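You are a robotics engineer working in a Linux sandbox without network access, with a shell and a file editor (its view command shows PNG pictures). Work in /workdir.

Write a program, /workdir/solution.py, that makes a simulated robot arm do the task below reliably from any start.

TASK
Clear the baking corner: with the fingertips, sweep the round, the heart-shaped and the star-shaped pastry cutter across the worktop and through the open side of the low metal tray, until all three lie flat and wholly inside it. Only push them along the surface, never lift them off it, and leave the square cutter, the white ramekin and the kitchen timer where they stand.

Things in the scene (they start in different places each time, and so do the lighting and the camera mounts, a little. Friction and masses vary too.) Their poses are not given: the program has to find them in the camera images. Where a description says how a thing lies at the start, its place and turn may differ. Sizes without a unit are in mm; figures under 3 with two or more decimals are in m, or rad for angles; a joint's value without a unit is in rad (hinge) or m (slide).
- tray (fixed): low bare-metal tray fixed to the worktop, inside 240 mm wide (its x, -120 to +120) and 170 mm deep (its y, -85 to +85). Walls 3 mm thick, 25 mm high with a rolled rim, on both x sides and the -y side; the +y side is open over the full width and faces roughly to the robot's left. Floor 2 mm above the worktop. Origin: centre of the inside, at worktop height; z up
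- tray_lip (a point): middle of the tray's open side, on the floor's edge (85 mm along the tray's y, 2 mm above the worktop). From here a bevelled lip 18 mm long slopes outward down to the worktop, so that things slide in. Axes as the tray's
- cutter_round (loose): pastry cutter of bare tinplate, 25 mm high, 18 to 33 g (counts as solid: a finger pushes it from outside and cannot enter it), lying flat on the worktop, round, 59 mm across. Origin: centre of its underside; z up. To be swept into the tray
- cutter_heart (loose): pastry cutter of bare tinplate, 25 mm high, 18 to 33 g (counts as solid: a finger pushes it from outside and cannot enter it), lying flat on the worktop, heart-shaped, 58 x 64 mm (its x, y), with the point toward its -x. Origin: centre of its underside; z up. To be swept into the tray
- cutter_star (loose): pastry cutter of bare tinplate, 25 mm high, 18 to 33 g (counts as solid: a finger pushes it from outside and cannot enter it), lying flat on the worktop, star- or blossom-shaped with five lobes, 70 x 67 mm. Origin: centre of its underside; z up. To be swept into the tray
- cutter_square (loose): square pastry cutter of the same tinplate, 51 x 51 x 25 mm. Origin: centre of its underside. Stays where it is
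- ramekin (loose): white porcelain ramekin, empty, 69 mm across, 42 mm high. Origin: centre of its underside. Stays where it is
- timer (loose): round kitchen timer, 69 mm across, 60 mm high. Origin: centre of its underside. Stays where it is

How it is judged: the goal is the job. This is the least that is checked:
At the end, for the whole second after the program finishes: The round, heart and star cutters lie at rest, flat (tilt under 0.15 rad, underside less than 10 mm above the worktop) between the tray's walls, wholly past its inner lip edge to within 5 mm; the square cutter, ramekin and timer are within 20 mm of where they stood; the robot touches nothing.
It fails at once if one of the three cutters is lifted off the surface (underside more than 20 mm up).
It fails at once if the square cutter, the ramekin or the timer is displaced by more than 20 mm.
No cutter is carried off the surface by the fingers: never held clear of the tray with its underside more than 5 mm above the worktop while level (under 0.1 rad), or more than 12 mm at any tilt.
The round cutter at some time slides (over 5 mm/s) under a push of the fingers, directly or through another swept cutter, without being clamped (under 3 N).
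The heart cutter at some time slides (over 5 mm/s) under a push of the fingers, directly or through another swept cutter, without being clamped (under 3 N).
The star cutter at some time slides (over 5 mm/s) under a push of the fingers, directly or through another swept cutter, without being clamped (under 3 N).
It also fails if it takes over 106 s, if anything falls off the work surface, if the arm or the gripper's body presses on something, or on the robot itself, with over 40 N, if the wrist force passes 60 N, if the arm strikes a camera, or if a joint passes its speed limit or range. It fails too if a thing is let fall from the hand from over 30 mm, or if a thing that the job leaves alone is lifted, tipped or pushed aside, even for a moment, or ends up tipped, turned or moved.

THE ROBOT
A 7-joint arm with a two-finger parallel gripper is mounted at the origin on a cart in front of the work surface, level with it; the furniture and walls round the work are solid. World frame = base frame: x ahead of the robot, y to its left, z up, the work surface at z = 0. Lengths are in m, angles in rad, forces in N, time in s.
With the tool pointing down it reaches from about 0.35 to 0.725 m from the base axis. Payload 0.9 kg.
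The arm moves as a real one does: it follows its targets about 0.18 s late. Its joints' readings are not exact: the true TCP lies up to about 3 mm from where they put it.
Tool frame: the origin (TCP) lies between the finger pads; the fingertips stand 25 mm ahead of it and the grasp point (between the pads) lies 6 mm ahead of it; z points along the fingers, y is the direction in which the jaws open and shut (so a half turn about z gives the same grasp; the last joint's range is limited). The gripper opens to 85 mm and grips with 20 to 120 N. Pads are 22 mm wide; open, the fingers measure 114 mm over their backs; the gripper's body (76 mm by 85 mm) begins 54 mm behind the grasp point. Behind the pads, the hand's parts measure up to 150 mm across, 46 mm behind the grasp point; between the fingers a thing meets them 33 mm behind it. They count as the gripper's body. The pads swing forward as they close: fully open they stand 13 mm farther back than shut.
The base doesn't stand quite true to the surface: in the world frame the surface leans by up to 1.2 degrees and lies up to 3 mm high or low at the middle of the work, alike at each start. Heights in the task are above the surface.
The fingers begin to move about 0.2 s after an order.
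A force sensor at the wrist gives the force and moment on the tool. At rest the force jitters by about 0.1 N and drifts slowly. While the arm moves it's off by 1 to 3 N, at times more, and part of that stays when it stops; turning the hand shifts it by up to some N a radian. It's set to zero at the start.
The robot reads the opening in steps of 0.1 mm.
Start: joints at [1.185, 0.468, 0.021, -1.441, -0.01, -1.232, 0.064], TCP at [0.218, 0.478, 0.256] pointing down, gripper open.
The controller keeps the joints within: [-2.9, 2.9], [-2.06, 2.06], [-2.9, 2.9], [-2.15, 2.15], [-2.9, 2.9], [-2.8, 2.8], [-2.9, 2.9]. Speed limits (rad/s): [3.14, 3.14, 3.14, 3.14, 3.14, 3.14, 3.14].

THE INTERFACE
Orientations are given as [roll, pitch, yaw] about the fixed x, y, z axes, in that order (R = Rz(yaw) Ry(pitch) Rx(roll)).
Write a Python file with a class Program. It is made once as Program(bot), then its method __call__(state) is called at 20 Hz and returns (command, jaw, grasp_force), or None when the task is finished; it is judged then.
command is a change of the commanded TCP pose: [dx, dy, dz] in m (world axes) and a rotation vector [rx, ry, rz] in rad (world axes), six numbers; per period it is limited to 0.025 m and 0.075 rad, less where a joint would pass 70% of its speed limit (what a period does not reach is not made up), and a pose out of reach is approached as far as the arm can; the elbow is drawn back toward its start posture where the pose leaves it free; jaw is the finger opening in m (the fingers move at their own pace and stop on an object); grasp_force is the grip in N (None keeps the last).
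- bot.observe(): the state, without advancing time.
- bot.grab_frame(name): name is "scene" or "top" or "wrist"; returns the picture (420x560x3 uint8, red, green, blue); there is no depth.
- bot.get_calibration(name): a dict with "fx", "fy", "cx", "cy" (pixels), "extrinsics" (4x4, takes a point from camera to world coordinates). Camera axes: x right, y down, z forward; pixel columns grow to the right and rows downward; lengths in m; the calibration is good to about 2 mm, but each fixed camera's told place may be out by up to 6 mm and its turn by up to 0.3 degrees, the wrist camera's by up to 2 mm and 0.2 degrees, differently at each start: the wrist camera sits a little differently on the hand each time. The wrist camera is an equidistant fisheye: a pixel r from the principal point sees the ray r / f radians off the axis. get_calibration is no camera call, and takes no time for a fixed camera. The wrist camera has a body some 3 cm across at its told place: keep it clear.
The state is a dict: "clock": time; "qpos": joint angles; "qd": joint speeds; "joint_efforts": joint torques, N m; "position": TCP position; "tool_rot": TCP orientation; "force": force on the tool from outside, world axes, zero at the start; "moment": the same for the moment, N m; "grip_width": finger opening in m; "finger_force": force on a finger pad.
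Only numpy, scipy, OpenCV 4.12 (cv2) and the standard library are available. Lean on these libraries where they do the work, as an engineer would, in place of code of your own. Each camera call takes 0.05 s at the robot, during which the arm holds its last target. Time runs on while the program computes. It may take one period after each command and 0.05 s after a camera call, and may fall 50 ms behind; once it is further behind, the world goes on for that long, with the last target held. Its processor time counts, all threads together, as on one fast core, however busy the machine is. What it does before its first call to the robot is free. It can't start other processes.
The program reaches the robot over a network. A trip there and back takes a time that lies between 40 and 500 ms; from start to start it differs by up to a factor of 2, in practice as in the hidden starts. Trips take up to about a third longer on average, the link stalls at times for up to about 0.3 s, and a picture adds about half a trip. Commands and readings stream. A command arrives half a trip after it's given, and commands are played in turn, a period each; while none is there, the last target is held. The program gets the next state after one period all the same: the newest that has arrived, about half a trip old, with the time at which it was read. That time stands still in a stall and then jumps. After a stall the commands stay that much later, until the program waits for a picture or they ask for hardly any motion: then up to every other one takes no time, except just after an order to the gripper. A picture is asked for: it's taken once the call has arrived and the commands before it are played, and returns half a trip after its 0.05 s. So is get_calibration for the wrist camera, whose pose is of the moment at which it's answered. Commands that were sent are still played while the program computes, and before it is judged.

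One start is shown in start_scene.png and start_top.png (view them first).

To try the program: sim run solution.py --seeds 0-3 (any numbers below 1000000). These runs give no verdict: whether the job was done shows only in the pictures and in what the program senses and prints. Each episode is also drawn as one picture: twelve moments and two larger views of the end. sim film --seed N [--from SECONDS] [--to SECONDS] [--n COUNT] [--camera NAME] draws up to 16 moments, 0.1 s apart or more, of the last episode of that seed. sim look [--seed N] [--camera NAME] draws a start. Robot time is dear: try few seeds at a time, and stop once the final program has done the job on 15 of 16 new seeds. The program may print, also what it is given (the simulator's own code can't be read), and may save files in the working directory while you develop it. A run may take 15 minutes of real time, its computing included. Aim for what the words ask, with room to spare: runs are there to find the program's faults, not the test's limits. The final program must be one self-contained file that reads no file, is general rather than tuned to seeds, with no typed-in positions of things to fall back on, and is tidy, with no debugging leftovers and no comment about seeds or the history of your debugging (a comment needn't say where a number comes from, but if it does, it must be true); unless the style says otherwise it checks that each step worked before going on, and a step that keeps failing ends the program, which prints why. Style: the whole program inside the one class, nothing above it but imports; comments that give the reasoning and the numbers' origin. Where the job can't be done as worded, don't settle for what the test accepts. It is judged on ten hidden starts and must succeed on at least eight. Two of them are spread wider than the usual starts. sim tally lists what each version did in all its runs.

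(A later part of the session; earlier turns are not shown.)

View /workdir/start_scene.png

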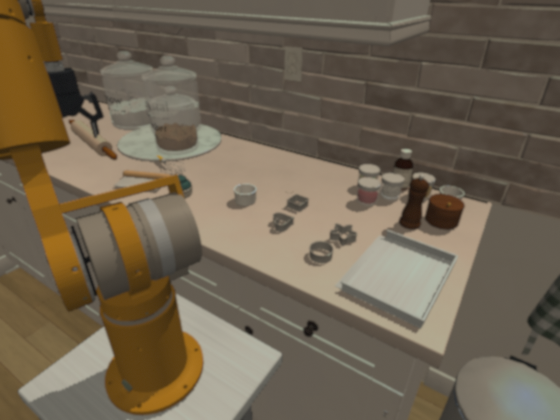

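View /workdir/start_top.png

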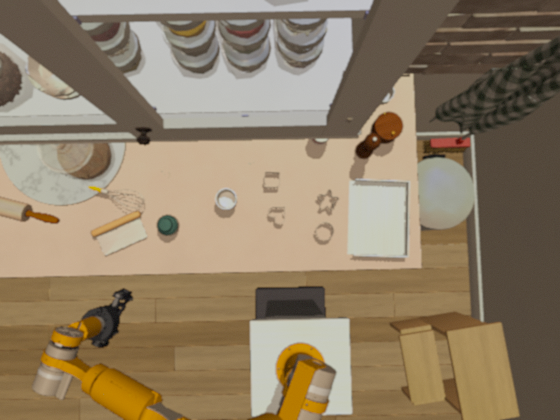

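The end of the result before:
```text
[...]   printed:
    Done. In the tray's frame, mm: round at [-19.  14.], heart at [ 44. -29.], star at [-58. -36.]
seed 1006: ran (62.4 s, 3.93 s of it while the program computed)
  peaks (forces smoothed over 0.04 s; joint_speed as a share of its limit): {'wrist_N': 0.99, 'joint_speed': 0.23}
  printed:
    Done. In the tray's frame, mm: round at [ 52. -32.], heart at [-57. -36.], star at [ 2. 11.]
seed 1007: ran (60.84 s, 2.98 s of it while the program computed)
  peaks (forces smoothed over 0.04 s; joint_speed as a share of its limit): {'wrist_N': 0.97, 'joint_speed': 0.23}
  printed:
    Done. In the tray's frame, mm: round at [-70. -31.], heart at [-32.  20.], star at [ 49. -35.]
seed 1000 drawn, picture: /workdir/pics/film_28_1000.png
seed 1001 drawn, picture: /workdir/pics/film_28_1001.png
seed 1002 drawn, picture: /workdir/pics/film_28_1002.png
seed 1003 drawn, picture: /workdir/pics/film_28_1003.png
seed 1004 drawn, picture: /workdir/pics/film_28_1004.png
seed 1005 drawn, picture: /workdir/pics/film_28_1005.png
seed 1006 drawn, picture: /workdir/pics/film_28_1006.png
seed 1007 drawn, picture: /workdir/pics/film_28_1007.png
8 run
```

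```bash
cd /workdir; cat solution.py > dev.py; cat >> dev.py <<'E'

Base=Program
class Program(Base):
    def job(s):
        yield from s.travel(np.array([.41,.10,.15]),-np.pi/2)
        yield from s.travel(np.array([.40,.03,.036]),-np.pi/2)
        for x in (.38,.37,.36,.35,.34):
            yield from s.move(np.array([x,.03,.036]),-np.pi/2,.07); yield from s.hold(16)
            print(x,s.state['position'].round(4),s.state['tool_rot'].round(3),s.state['qpos'].round(2))
E
sim run dev.py --seeds 0
cat > ends.py <<'E'
import cv2,glob,sys,subprocess,numpy as np
rows=[]
for s in sys.argv[1:]:
    f=cv2.imread(sorted(glob.glob('pics/film_*_%s.png'%s),key=lambda n:int(n.split('_')[1]))[-1])
    a=cv2.imread(subprocess.check_output(['sim','look','--seed',s,'--camera','top']).split()[-1].decode())
    top=cv2.resize(f[675:,600:],(560,420));z=lambda i:cv2.resize(i[130:290,140:430],None,fx=1.5,fy=1.5,interpolation=cv2.INTER_CUBIC)
    rows.append(np.hstack([z(a),z(top),cv2.putText(f[675:915,130:450].copy(),s,(5,230),0,.8,(0,0,255),2)]))
cv2.imwrite('d/a.png',np.vstack([np.hstack(rows[i:i+2]) for i in range(0,len(rows),2)]))
E
python3 ends.py $(seq 1000 1007)
```

View /workdir/d/a.png

```text
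seed 0: ran (13.13 s)
  peaks (forces smoothed over 0.04 s; joint_speed as a share of its limit): {'wrist_N': 0.87, 'joint_speed': 0.19}
  printed:
    0.38 [0.3802 0.0304 0.0365] [ 3.141e+00 -1.000e-03 -1.570e+00] [ 0.35  0.64 -0.27 -2.06  0.35 -0.49  1.39]
    0.37 [0.3702 0.0303 0.0366] [ 3.142e+00 -1.000e-03 -1.571e+00] [ 0.36  0.63 -0.28 -2.09  0.36 -0.47  1.38]
    0.36 [0.3602 0.0303 0.0366] [ 3.142e+00 -1.000e-03 -1.571e+00] [ 0.37  0.62 -0.29 -2.11  0.38 -0.46  1.36]
    0.35 [0.3504 0.0304 0.037 ] [-3.141e+00 -1.000e-03 -1.571e+00] [ 0.4   0.62 -0.32 -2.13  0.43 -0.45  1.31]
    0.34 [0.3403 0.0302 0.0366] [-3.141e+00 -1.000e-03 -1.571e+00] [ 0.45  0.64 -0.39 -2.14  0.53 -0.46  1.22]
seed 0 drawn, picture: /workdir/pics/film_29_0.png
1 run
```

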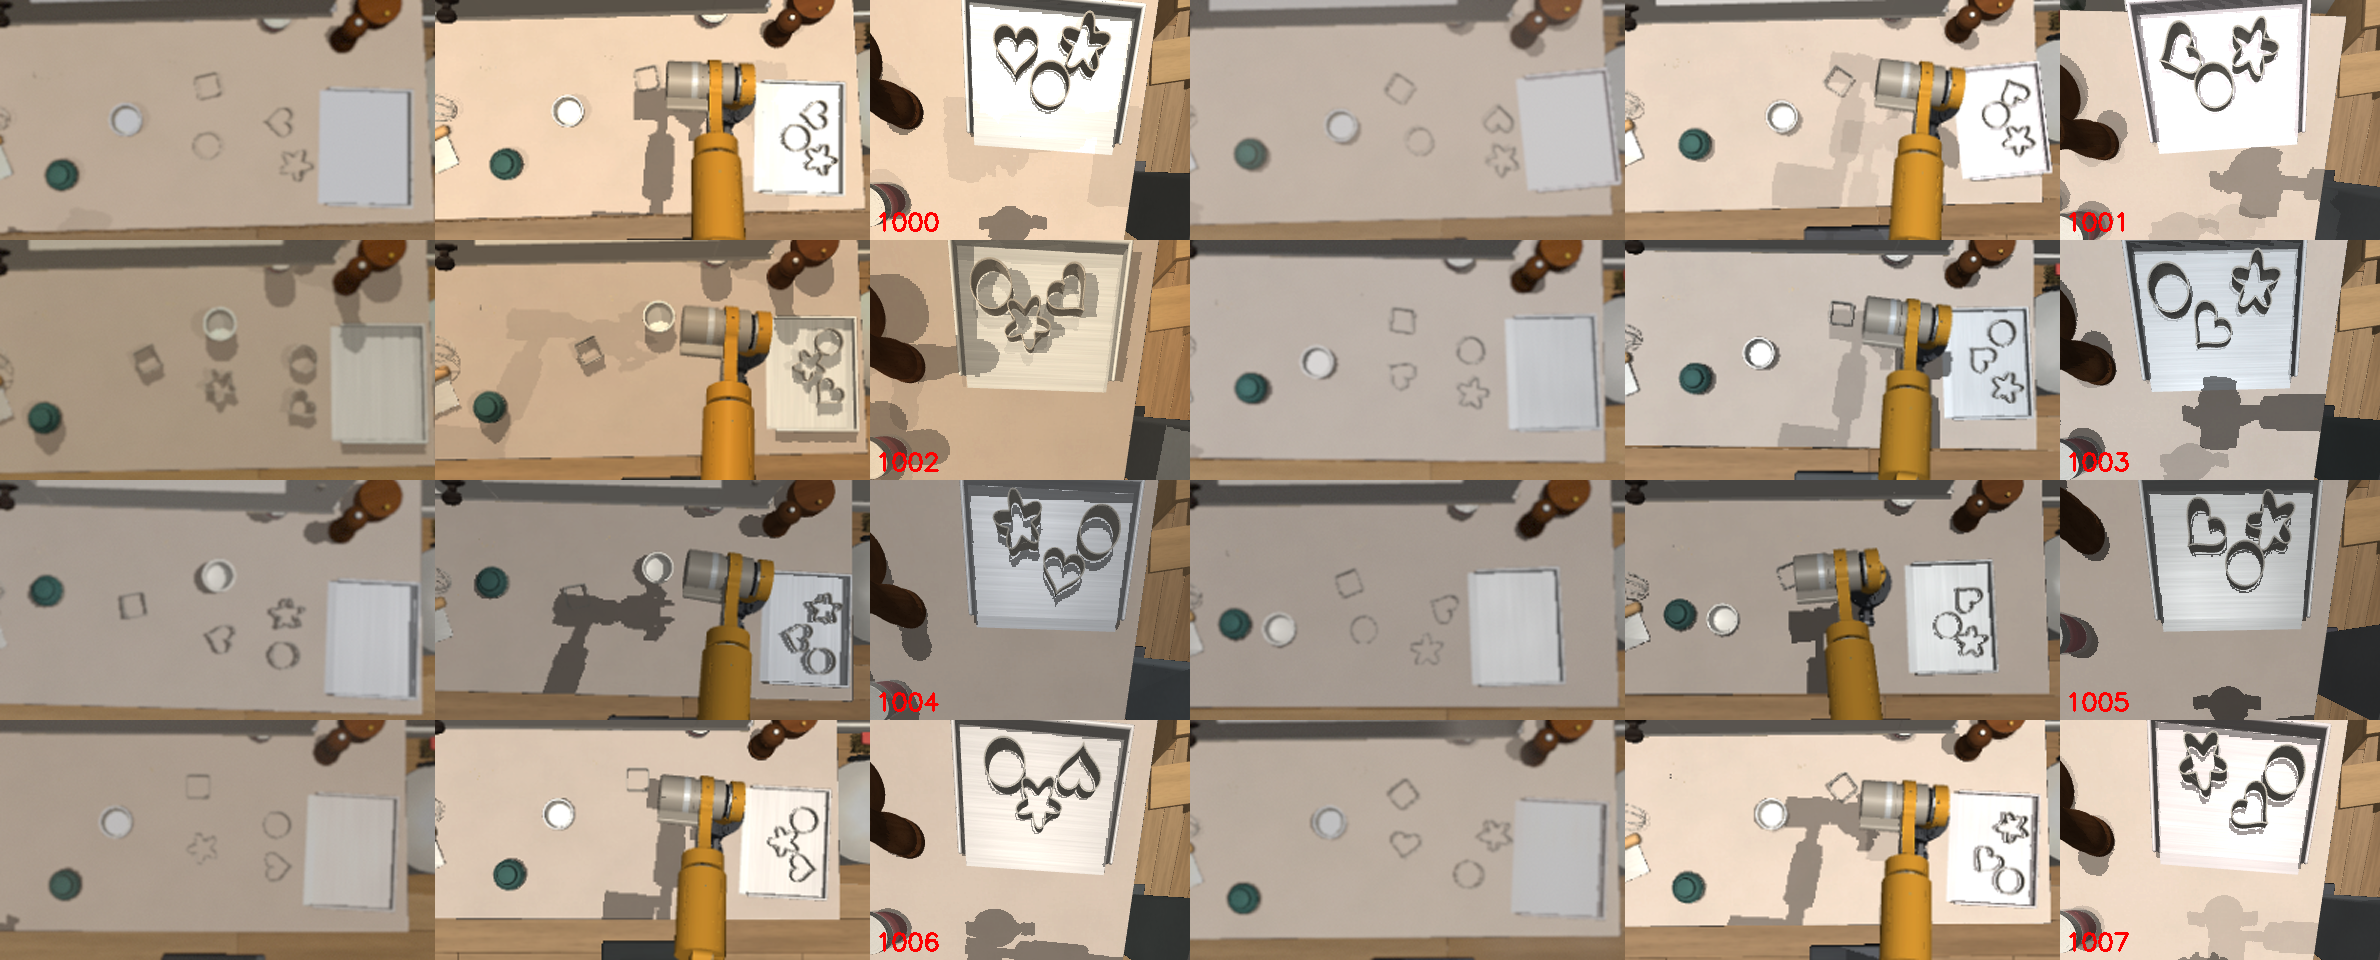

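```bash
cd /workdir; md5sum solution.py; sim run solution.py --seeds 1008-1015 | grep -v drawn; python3 ends.py $(seq 1008 1015)
cat > diff.py <<'E'
import cv2,subprocess,numpy as np
t=[]
for s in range(1000,1016):
    f=cv2.imread(subprocess.check_output(['sim','film','--seed',str(s),'--n','2','--camera','top']).split()[-1].decode())
    if s==1000: print(f.shape); cv2.imwrite('d/c.png',f)
    h=f.shape[0];w=h*4//3;a,b=(cv2.cvtColor(f[:,i*w:(i+1)*w],6) for i in(0,1))
    o=np.dstack([b,b,a])[int(h*.33):int(h*.68),int(w*.24):int(w*.78)]
    t.append(cv2.putText(cv2.resize(o,(560,272),interpolation=cv2.INTER_CUBIC),str(s),(5,25),0,.8,(0,0,255),2))
cv2.imwrite('d/b.png',np.vstack([np.hstack(t[i:i+4]) for i in range(0,16,4)]))
E
python3 diff.py
```

View /workdir/d/a.png

View /workdir/d/b.png

```text
019c2c43138f650c765abe07a3747916  solution.py
seed 1008: ran (59.44 s, 3.08 s of it while the program computed)
  peaks (forces smoothed over 0.04 s; joint_speed as a share of its limit): {'wrist_N': 0.97, 'joint_speed': 0.23}
  printed:
    Done. In the tray's frame, mm: round at [ 71. -32.], heart at [-52. -23.], star at [23.  8.]
seed 1009: ran (60.62 s, 2.94 s of it while the program computed)
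  peaks (forces smoothed over 0.04 s; joint_speed as a share of its limit): {'wrist_N': 0.98, 'joint_speed': 0.23}
  printed:
    Done. In the tray's frame, mm: round at [ 69. -32.], heart at [26. 21.], star at [-55. -22.]
seed 1010: ran (59.92 s, 3.97 s of it while the program computed)
  peaks (forces smoothed over 0.04 s; joint_speed as a share of its limit): {'wrist_N': 0.98, 'joint_speed': 0.23}
  printed:
    Done. In the tray's frame, mm: round at [-70. -31.], heart at [-36.  14.], star at [ 53. -35.]
seed 1011: ran (61.24 s, 2.34 s of it while the program computed)
  peaks (forces smoothed over 0.04 s; joint_speed as a share of its limit): {'wrist_N': 0.97, 'joint_speed': 0.23}
  printed:
    Done. In the tray's frame, mm: round at [ 68. -31.], heart at [18. 20.], star at [-52. -33.]
seed 1012: ran (61.66 s, 5.02 s of it while the program computed)
  peaks (forces smoothed over 0.04 s; joint_speed as a share of its limit): {'wrist_N': 1.0, 'joint_speed': 0.23}
  printed:
    Done. In the tray's frame, mm: round at [ 3. 16.], heart at [ 53. -22.], star at [-50. -37.]
seed 1013: ran (55.86 s, 3.59 s of it while the program computed)
  peaks (forces smoothed over 0.04 s; joint_speed as a share of its limit): {'wrist_N': 1.02, 'joint_speed': 0.23}
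  printed:
    Done. In the tray's frame, mm: round at [ 67. -29.], heart at [-47. -26.], star at [24. 12.]
seed 1014: ran (56.72 s, 3.92 s of it while the program computed)
  peaks (forces smoothed over 0.04 s; joint_speed as a share of its limit): {'wrist_N': 1.0, 'joint_speed': 0.23}
  printed:
    Done. In the tray's frame, mm: round at [-70. -31.], heart at [ 39. -25.], star at [-11.  16.]
seed 1015: ran (55.08 s, 3.38 s of it while the program computed)
  peaks (forces smoothed over 0.04 s; joint_speed as a share of its limit): {'wrist_N': 0.99, 'joint_speed': 0.23}
  printed:
    Done. In the tray's frame, mm: round at [-72.  16.], heart at [-25. -27.], star at [47. 23.]
8 run
(450, 1200, 3)
```

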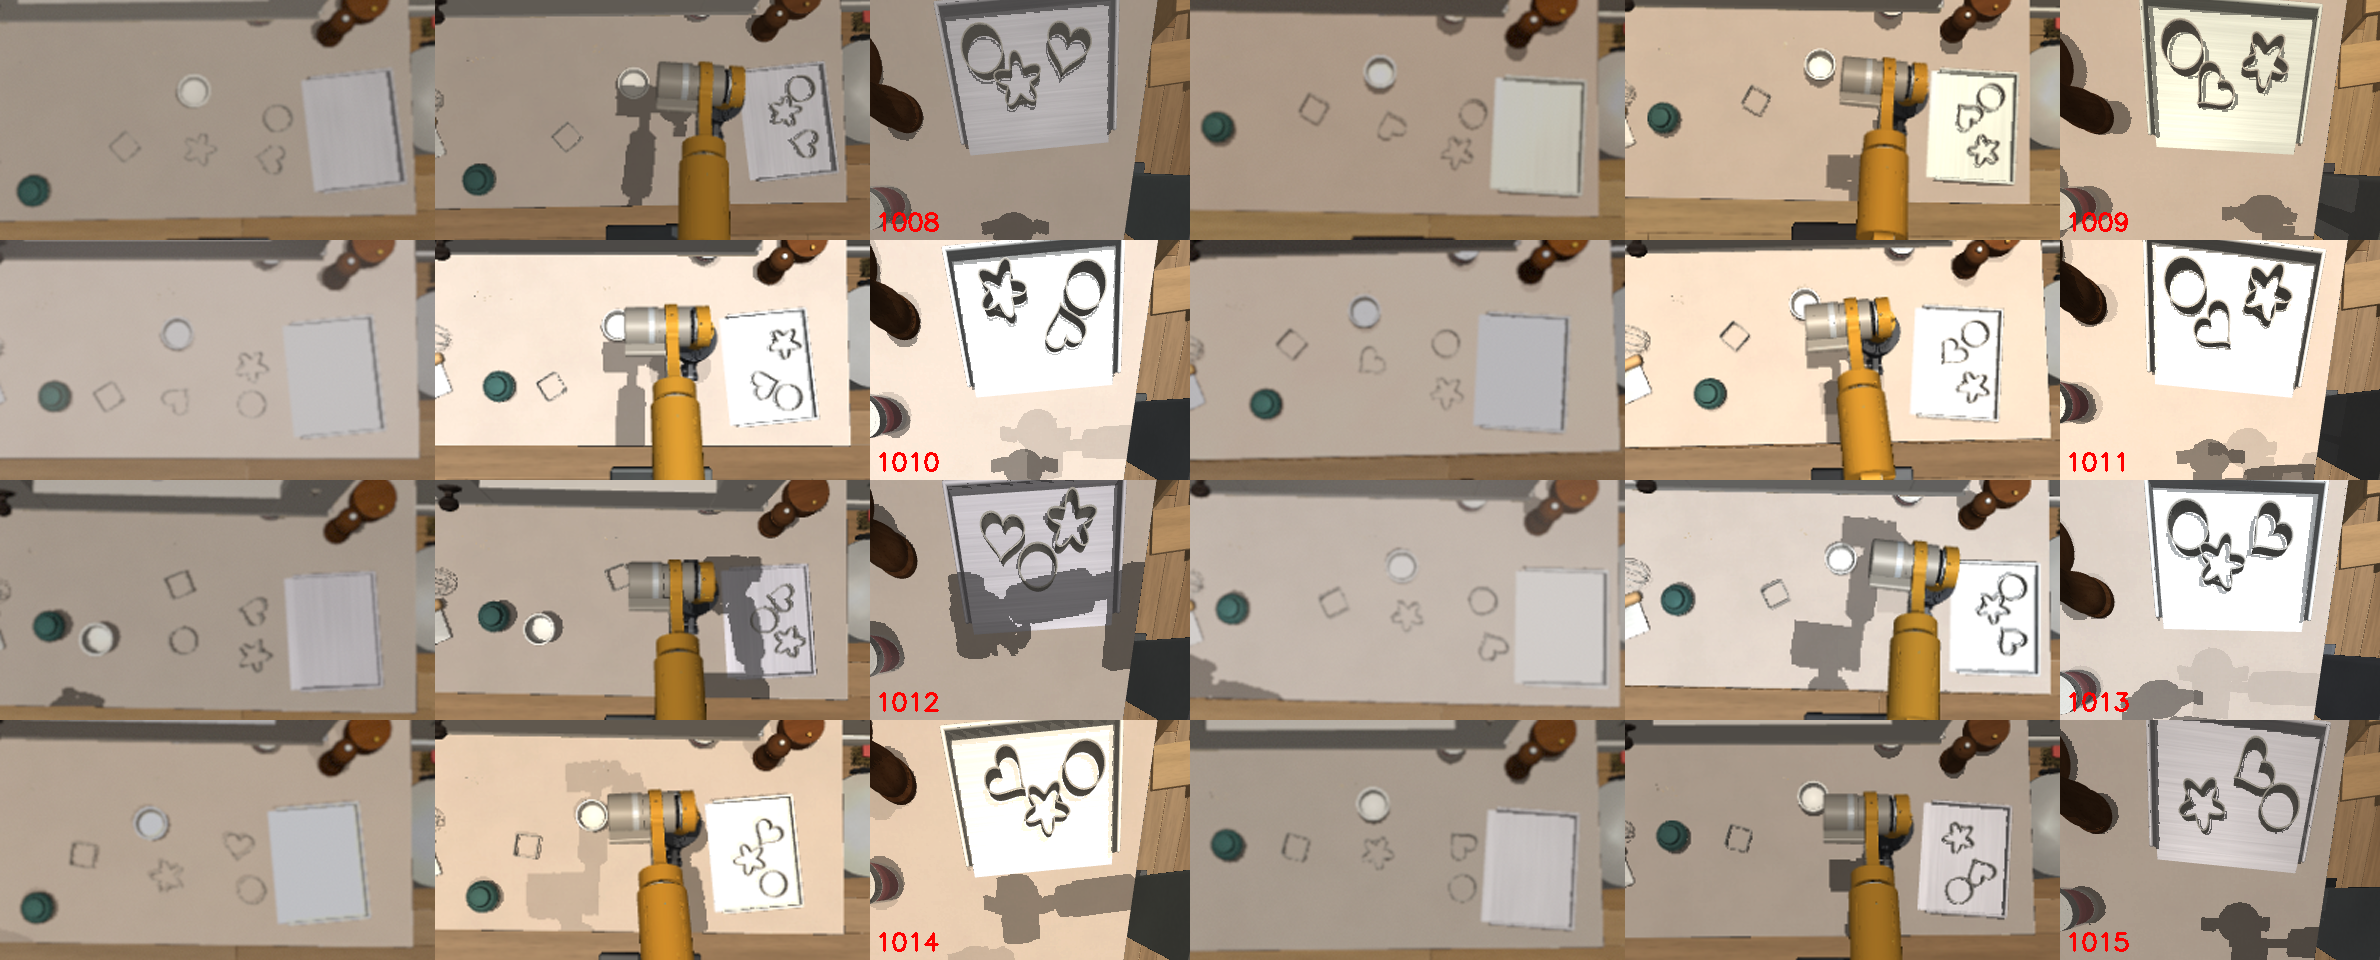

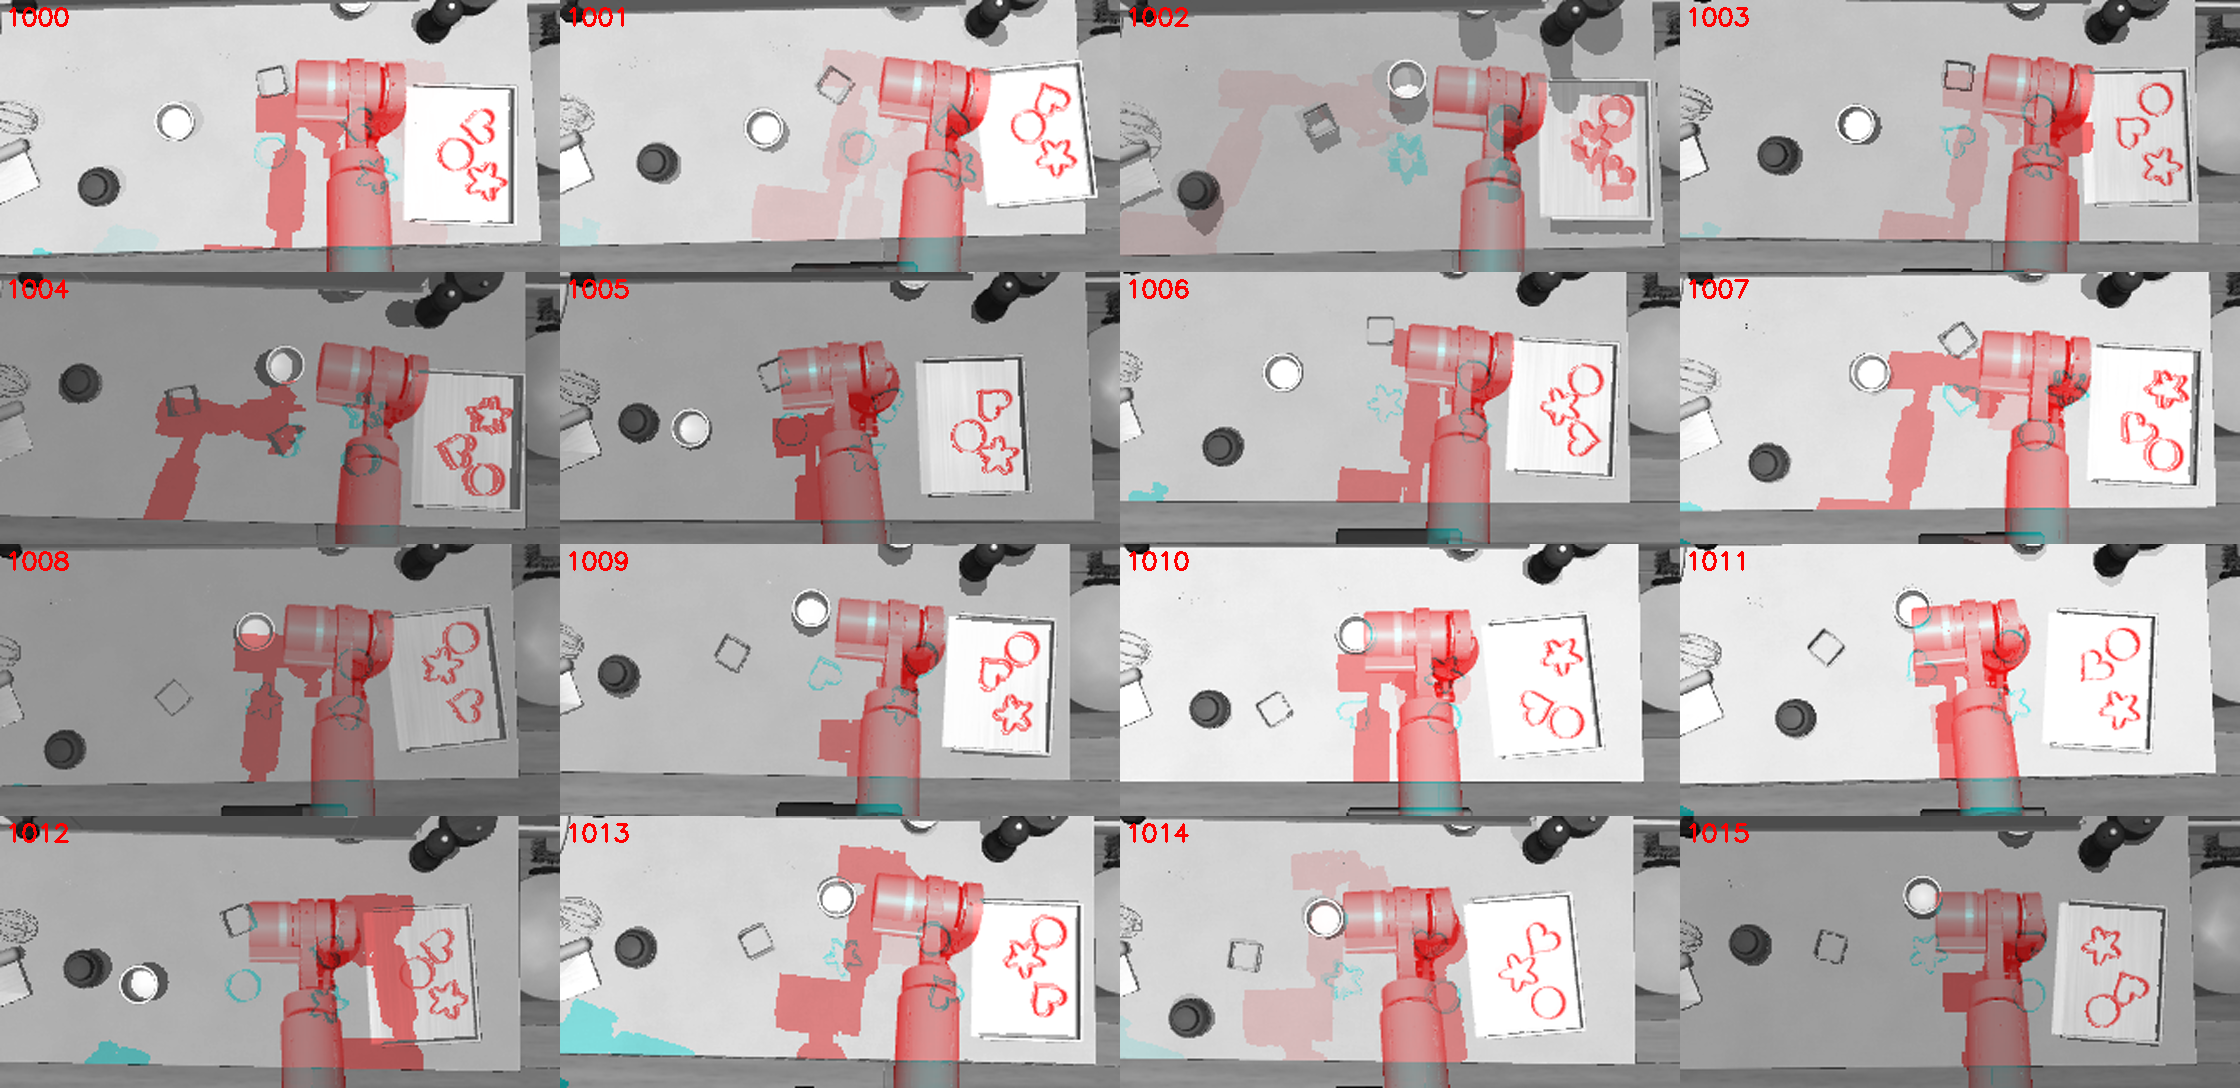

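```bash
cd /workdir; sim tally; grep -n -i -E "seed|open\(|pickle|debug" solution.py; rm -rf __pycache__ s.bak dev.py p0.py p1.py p1p.py t.py t2.py ed.py; md5sum solution.py
```

```text
version 1, p0.py: 1 runs, on seeds 0; peak wrist force 0 N, highest fall 0 mm, largest shift of a thing to be left alone 0 mm
version 2, p1p.py: 1 runs, on seeds 0; peak wrist force 36 N, highest fall 0 mm, largest shift of a thing to be left alone 0 mm
version 3, p1.py: 3 runs, on seeds 20,23,25; peak wrist force 1 N, highest fall 0 mm, largest shift of a thing to be left alone 0 mm
version 4, dev.py: 3 runs, on seeds 0,20,25; peak wrist force 1 N, highest fall 2 mm, largest shift of a thing to be left alone 0 mm
version 5, dev.py: 4 runs, on seeds 1,11,24-25; peak wrist force 1 N, highest fall 0 mm, largest shift of a thing to be left alone 0 mm
version 6, dev.py: 3 runs, on seeds 8,70,78; peak wrist force 1 N, highest fall 0 mm, largest shift of a thing to be left alone 0 mm
version 7, dev.py: 4 runs, on seeds 8,24,28,78; peak wrist force 1 N, highest fall 0 mm, largest shift of a thing to be left alone 0 mm
version 8, dev.py: 1 runs, on seeds 23; peak wrist force 1 N, highest fall 0 mm, largest shift of a thing to be left alone 0 mm
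version 9, solution.py as it stands: 16 runs, on seeds 1000-1015; peak wrist force 1 N, highest fall 0 mm, largest shift of a thing to be left alone 0 mm
version 10, dev.py: 1 runs, on seeds 0; peak wrist force 1 N, highest fall 0 mm, largest shift of a thing to be left alone 0 mm
019c2c43138f650c765abe07a3747916  solution.py
```

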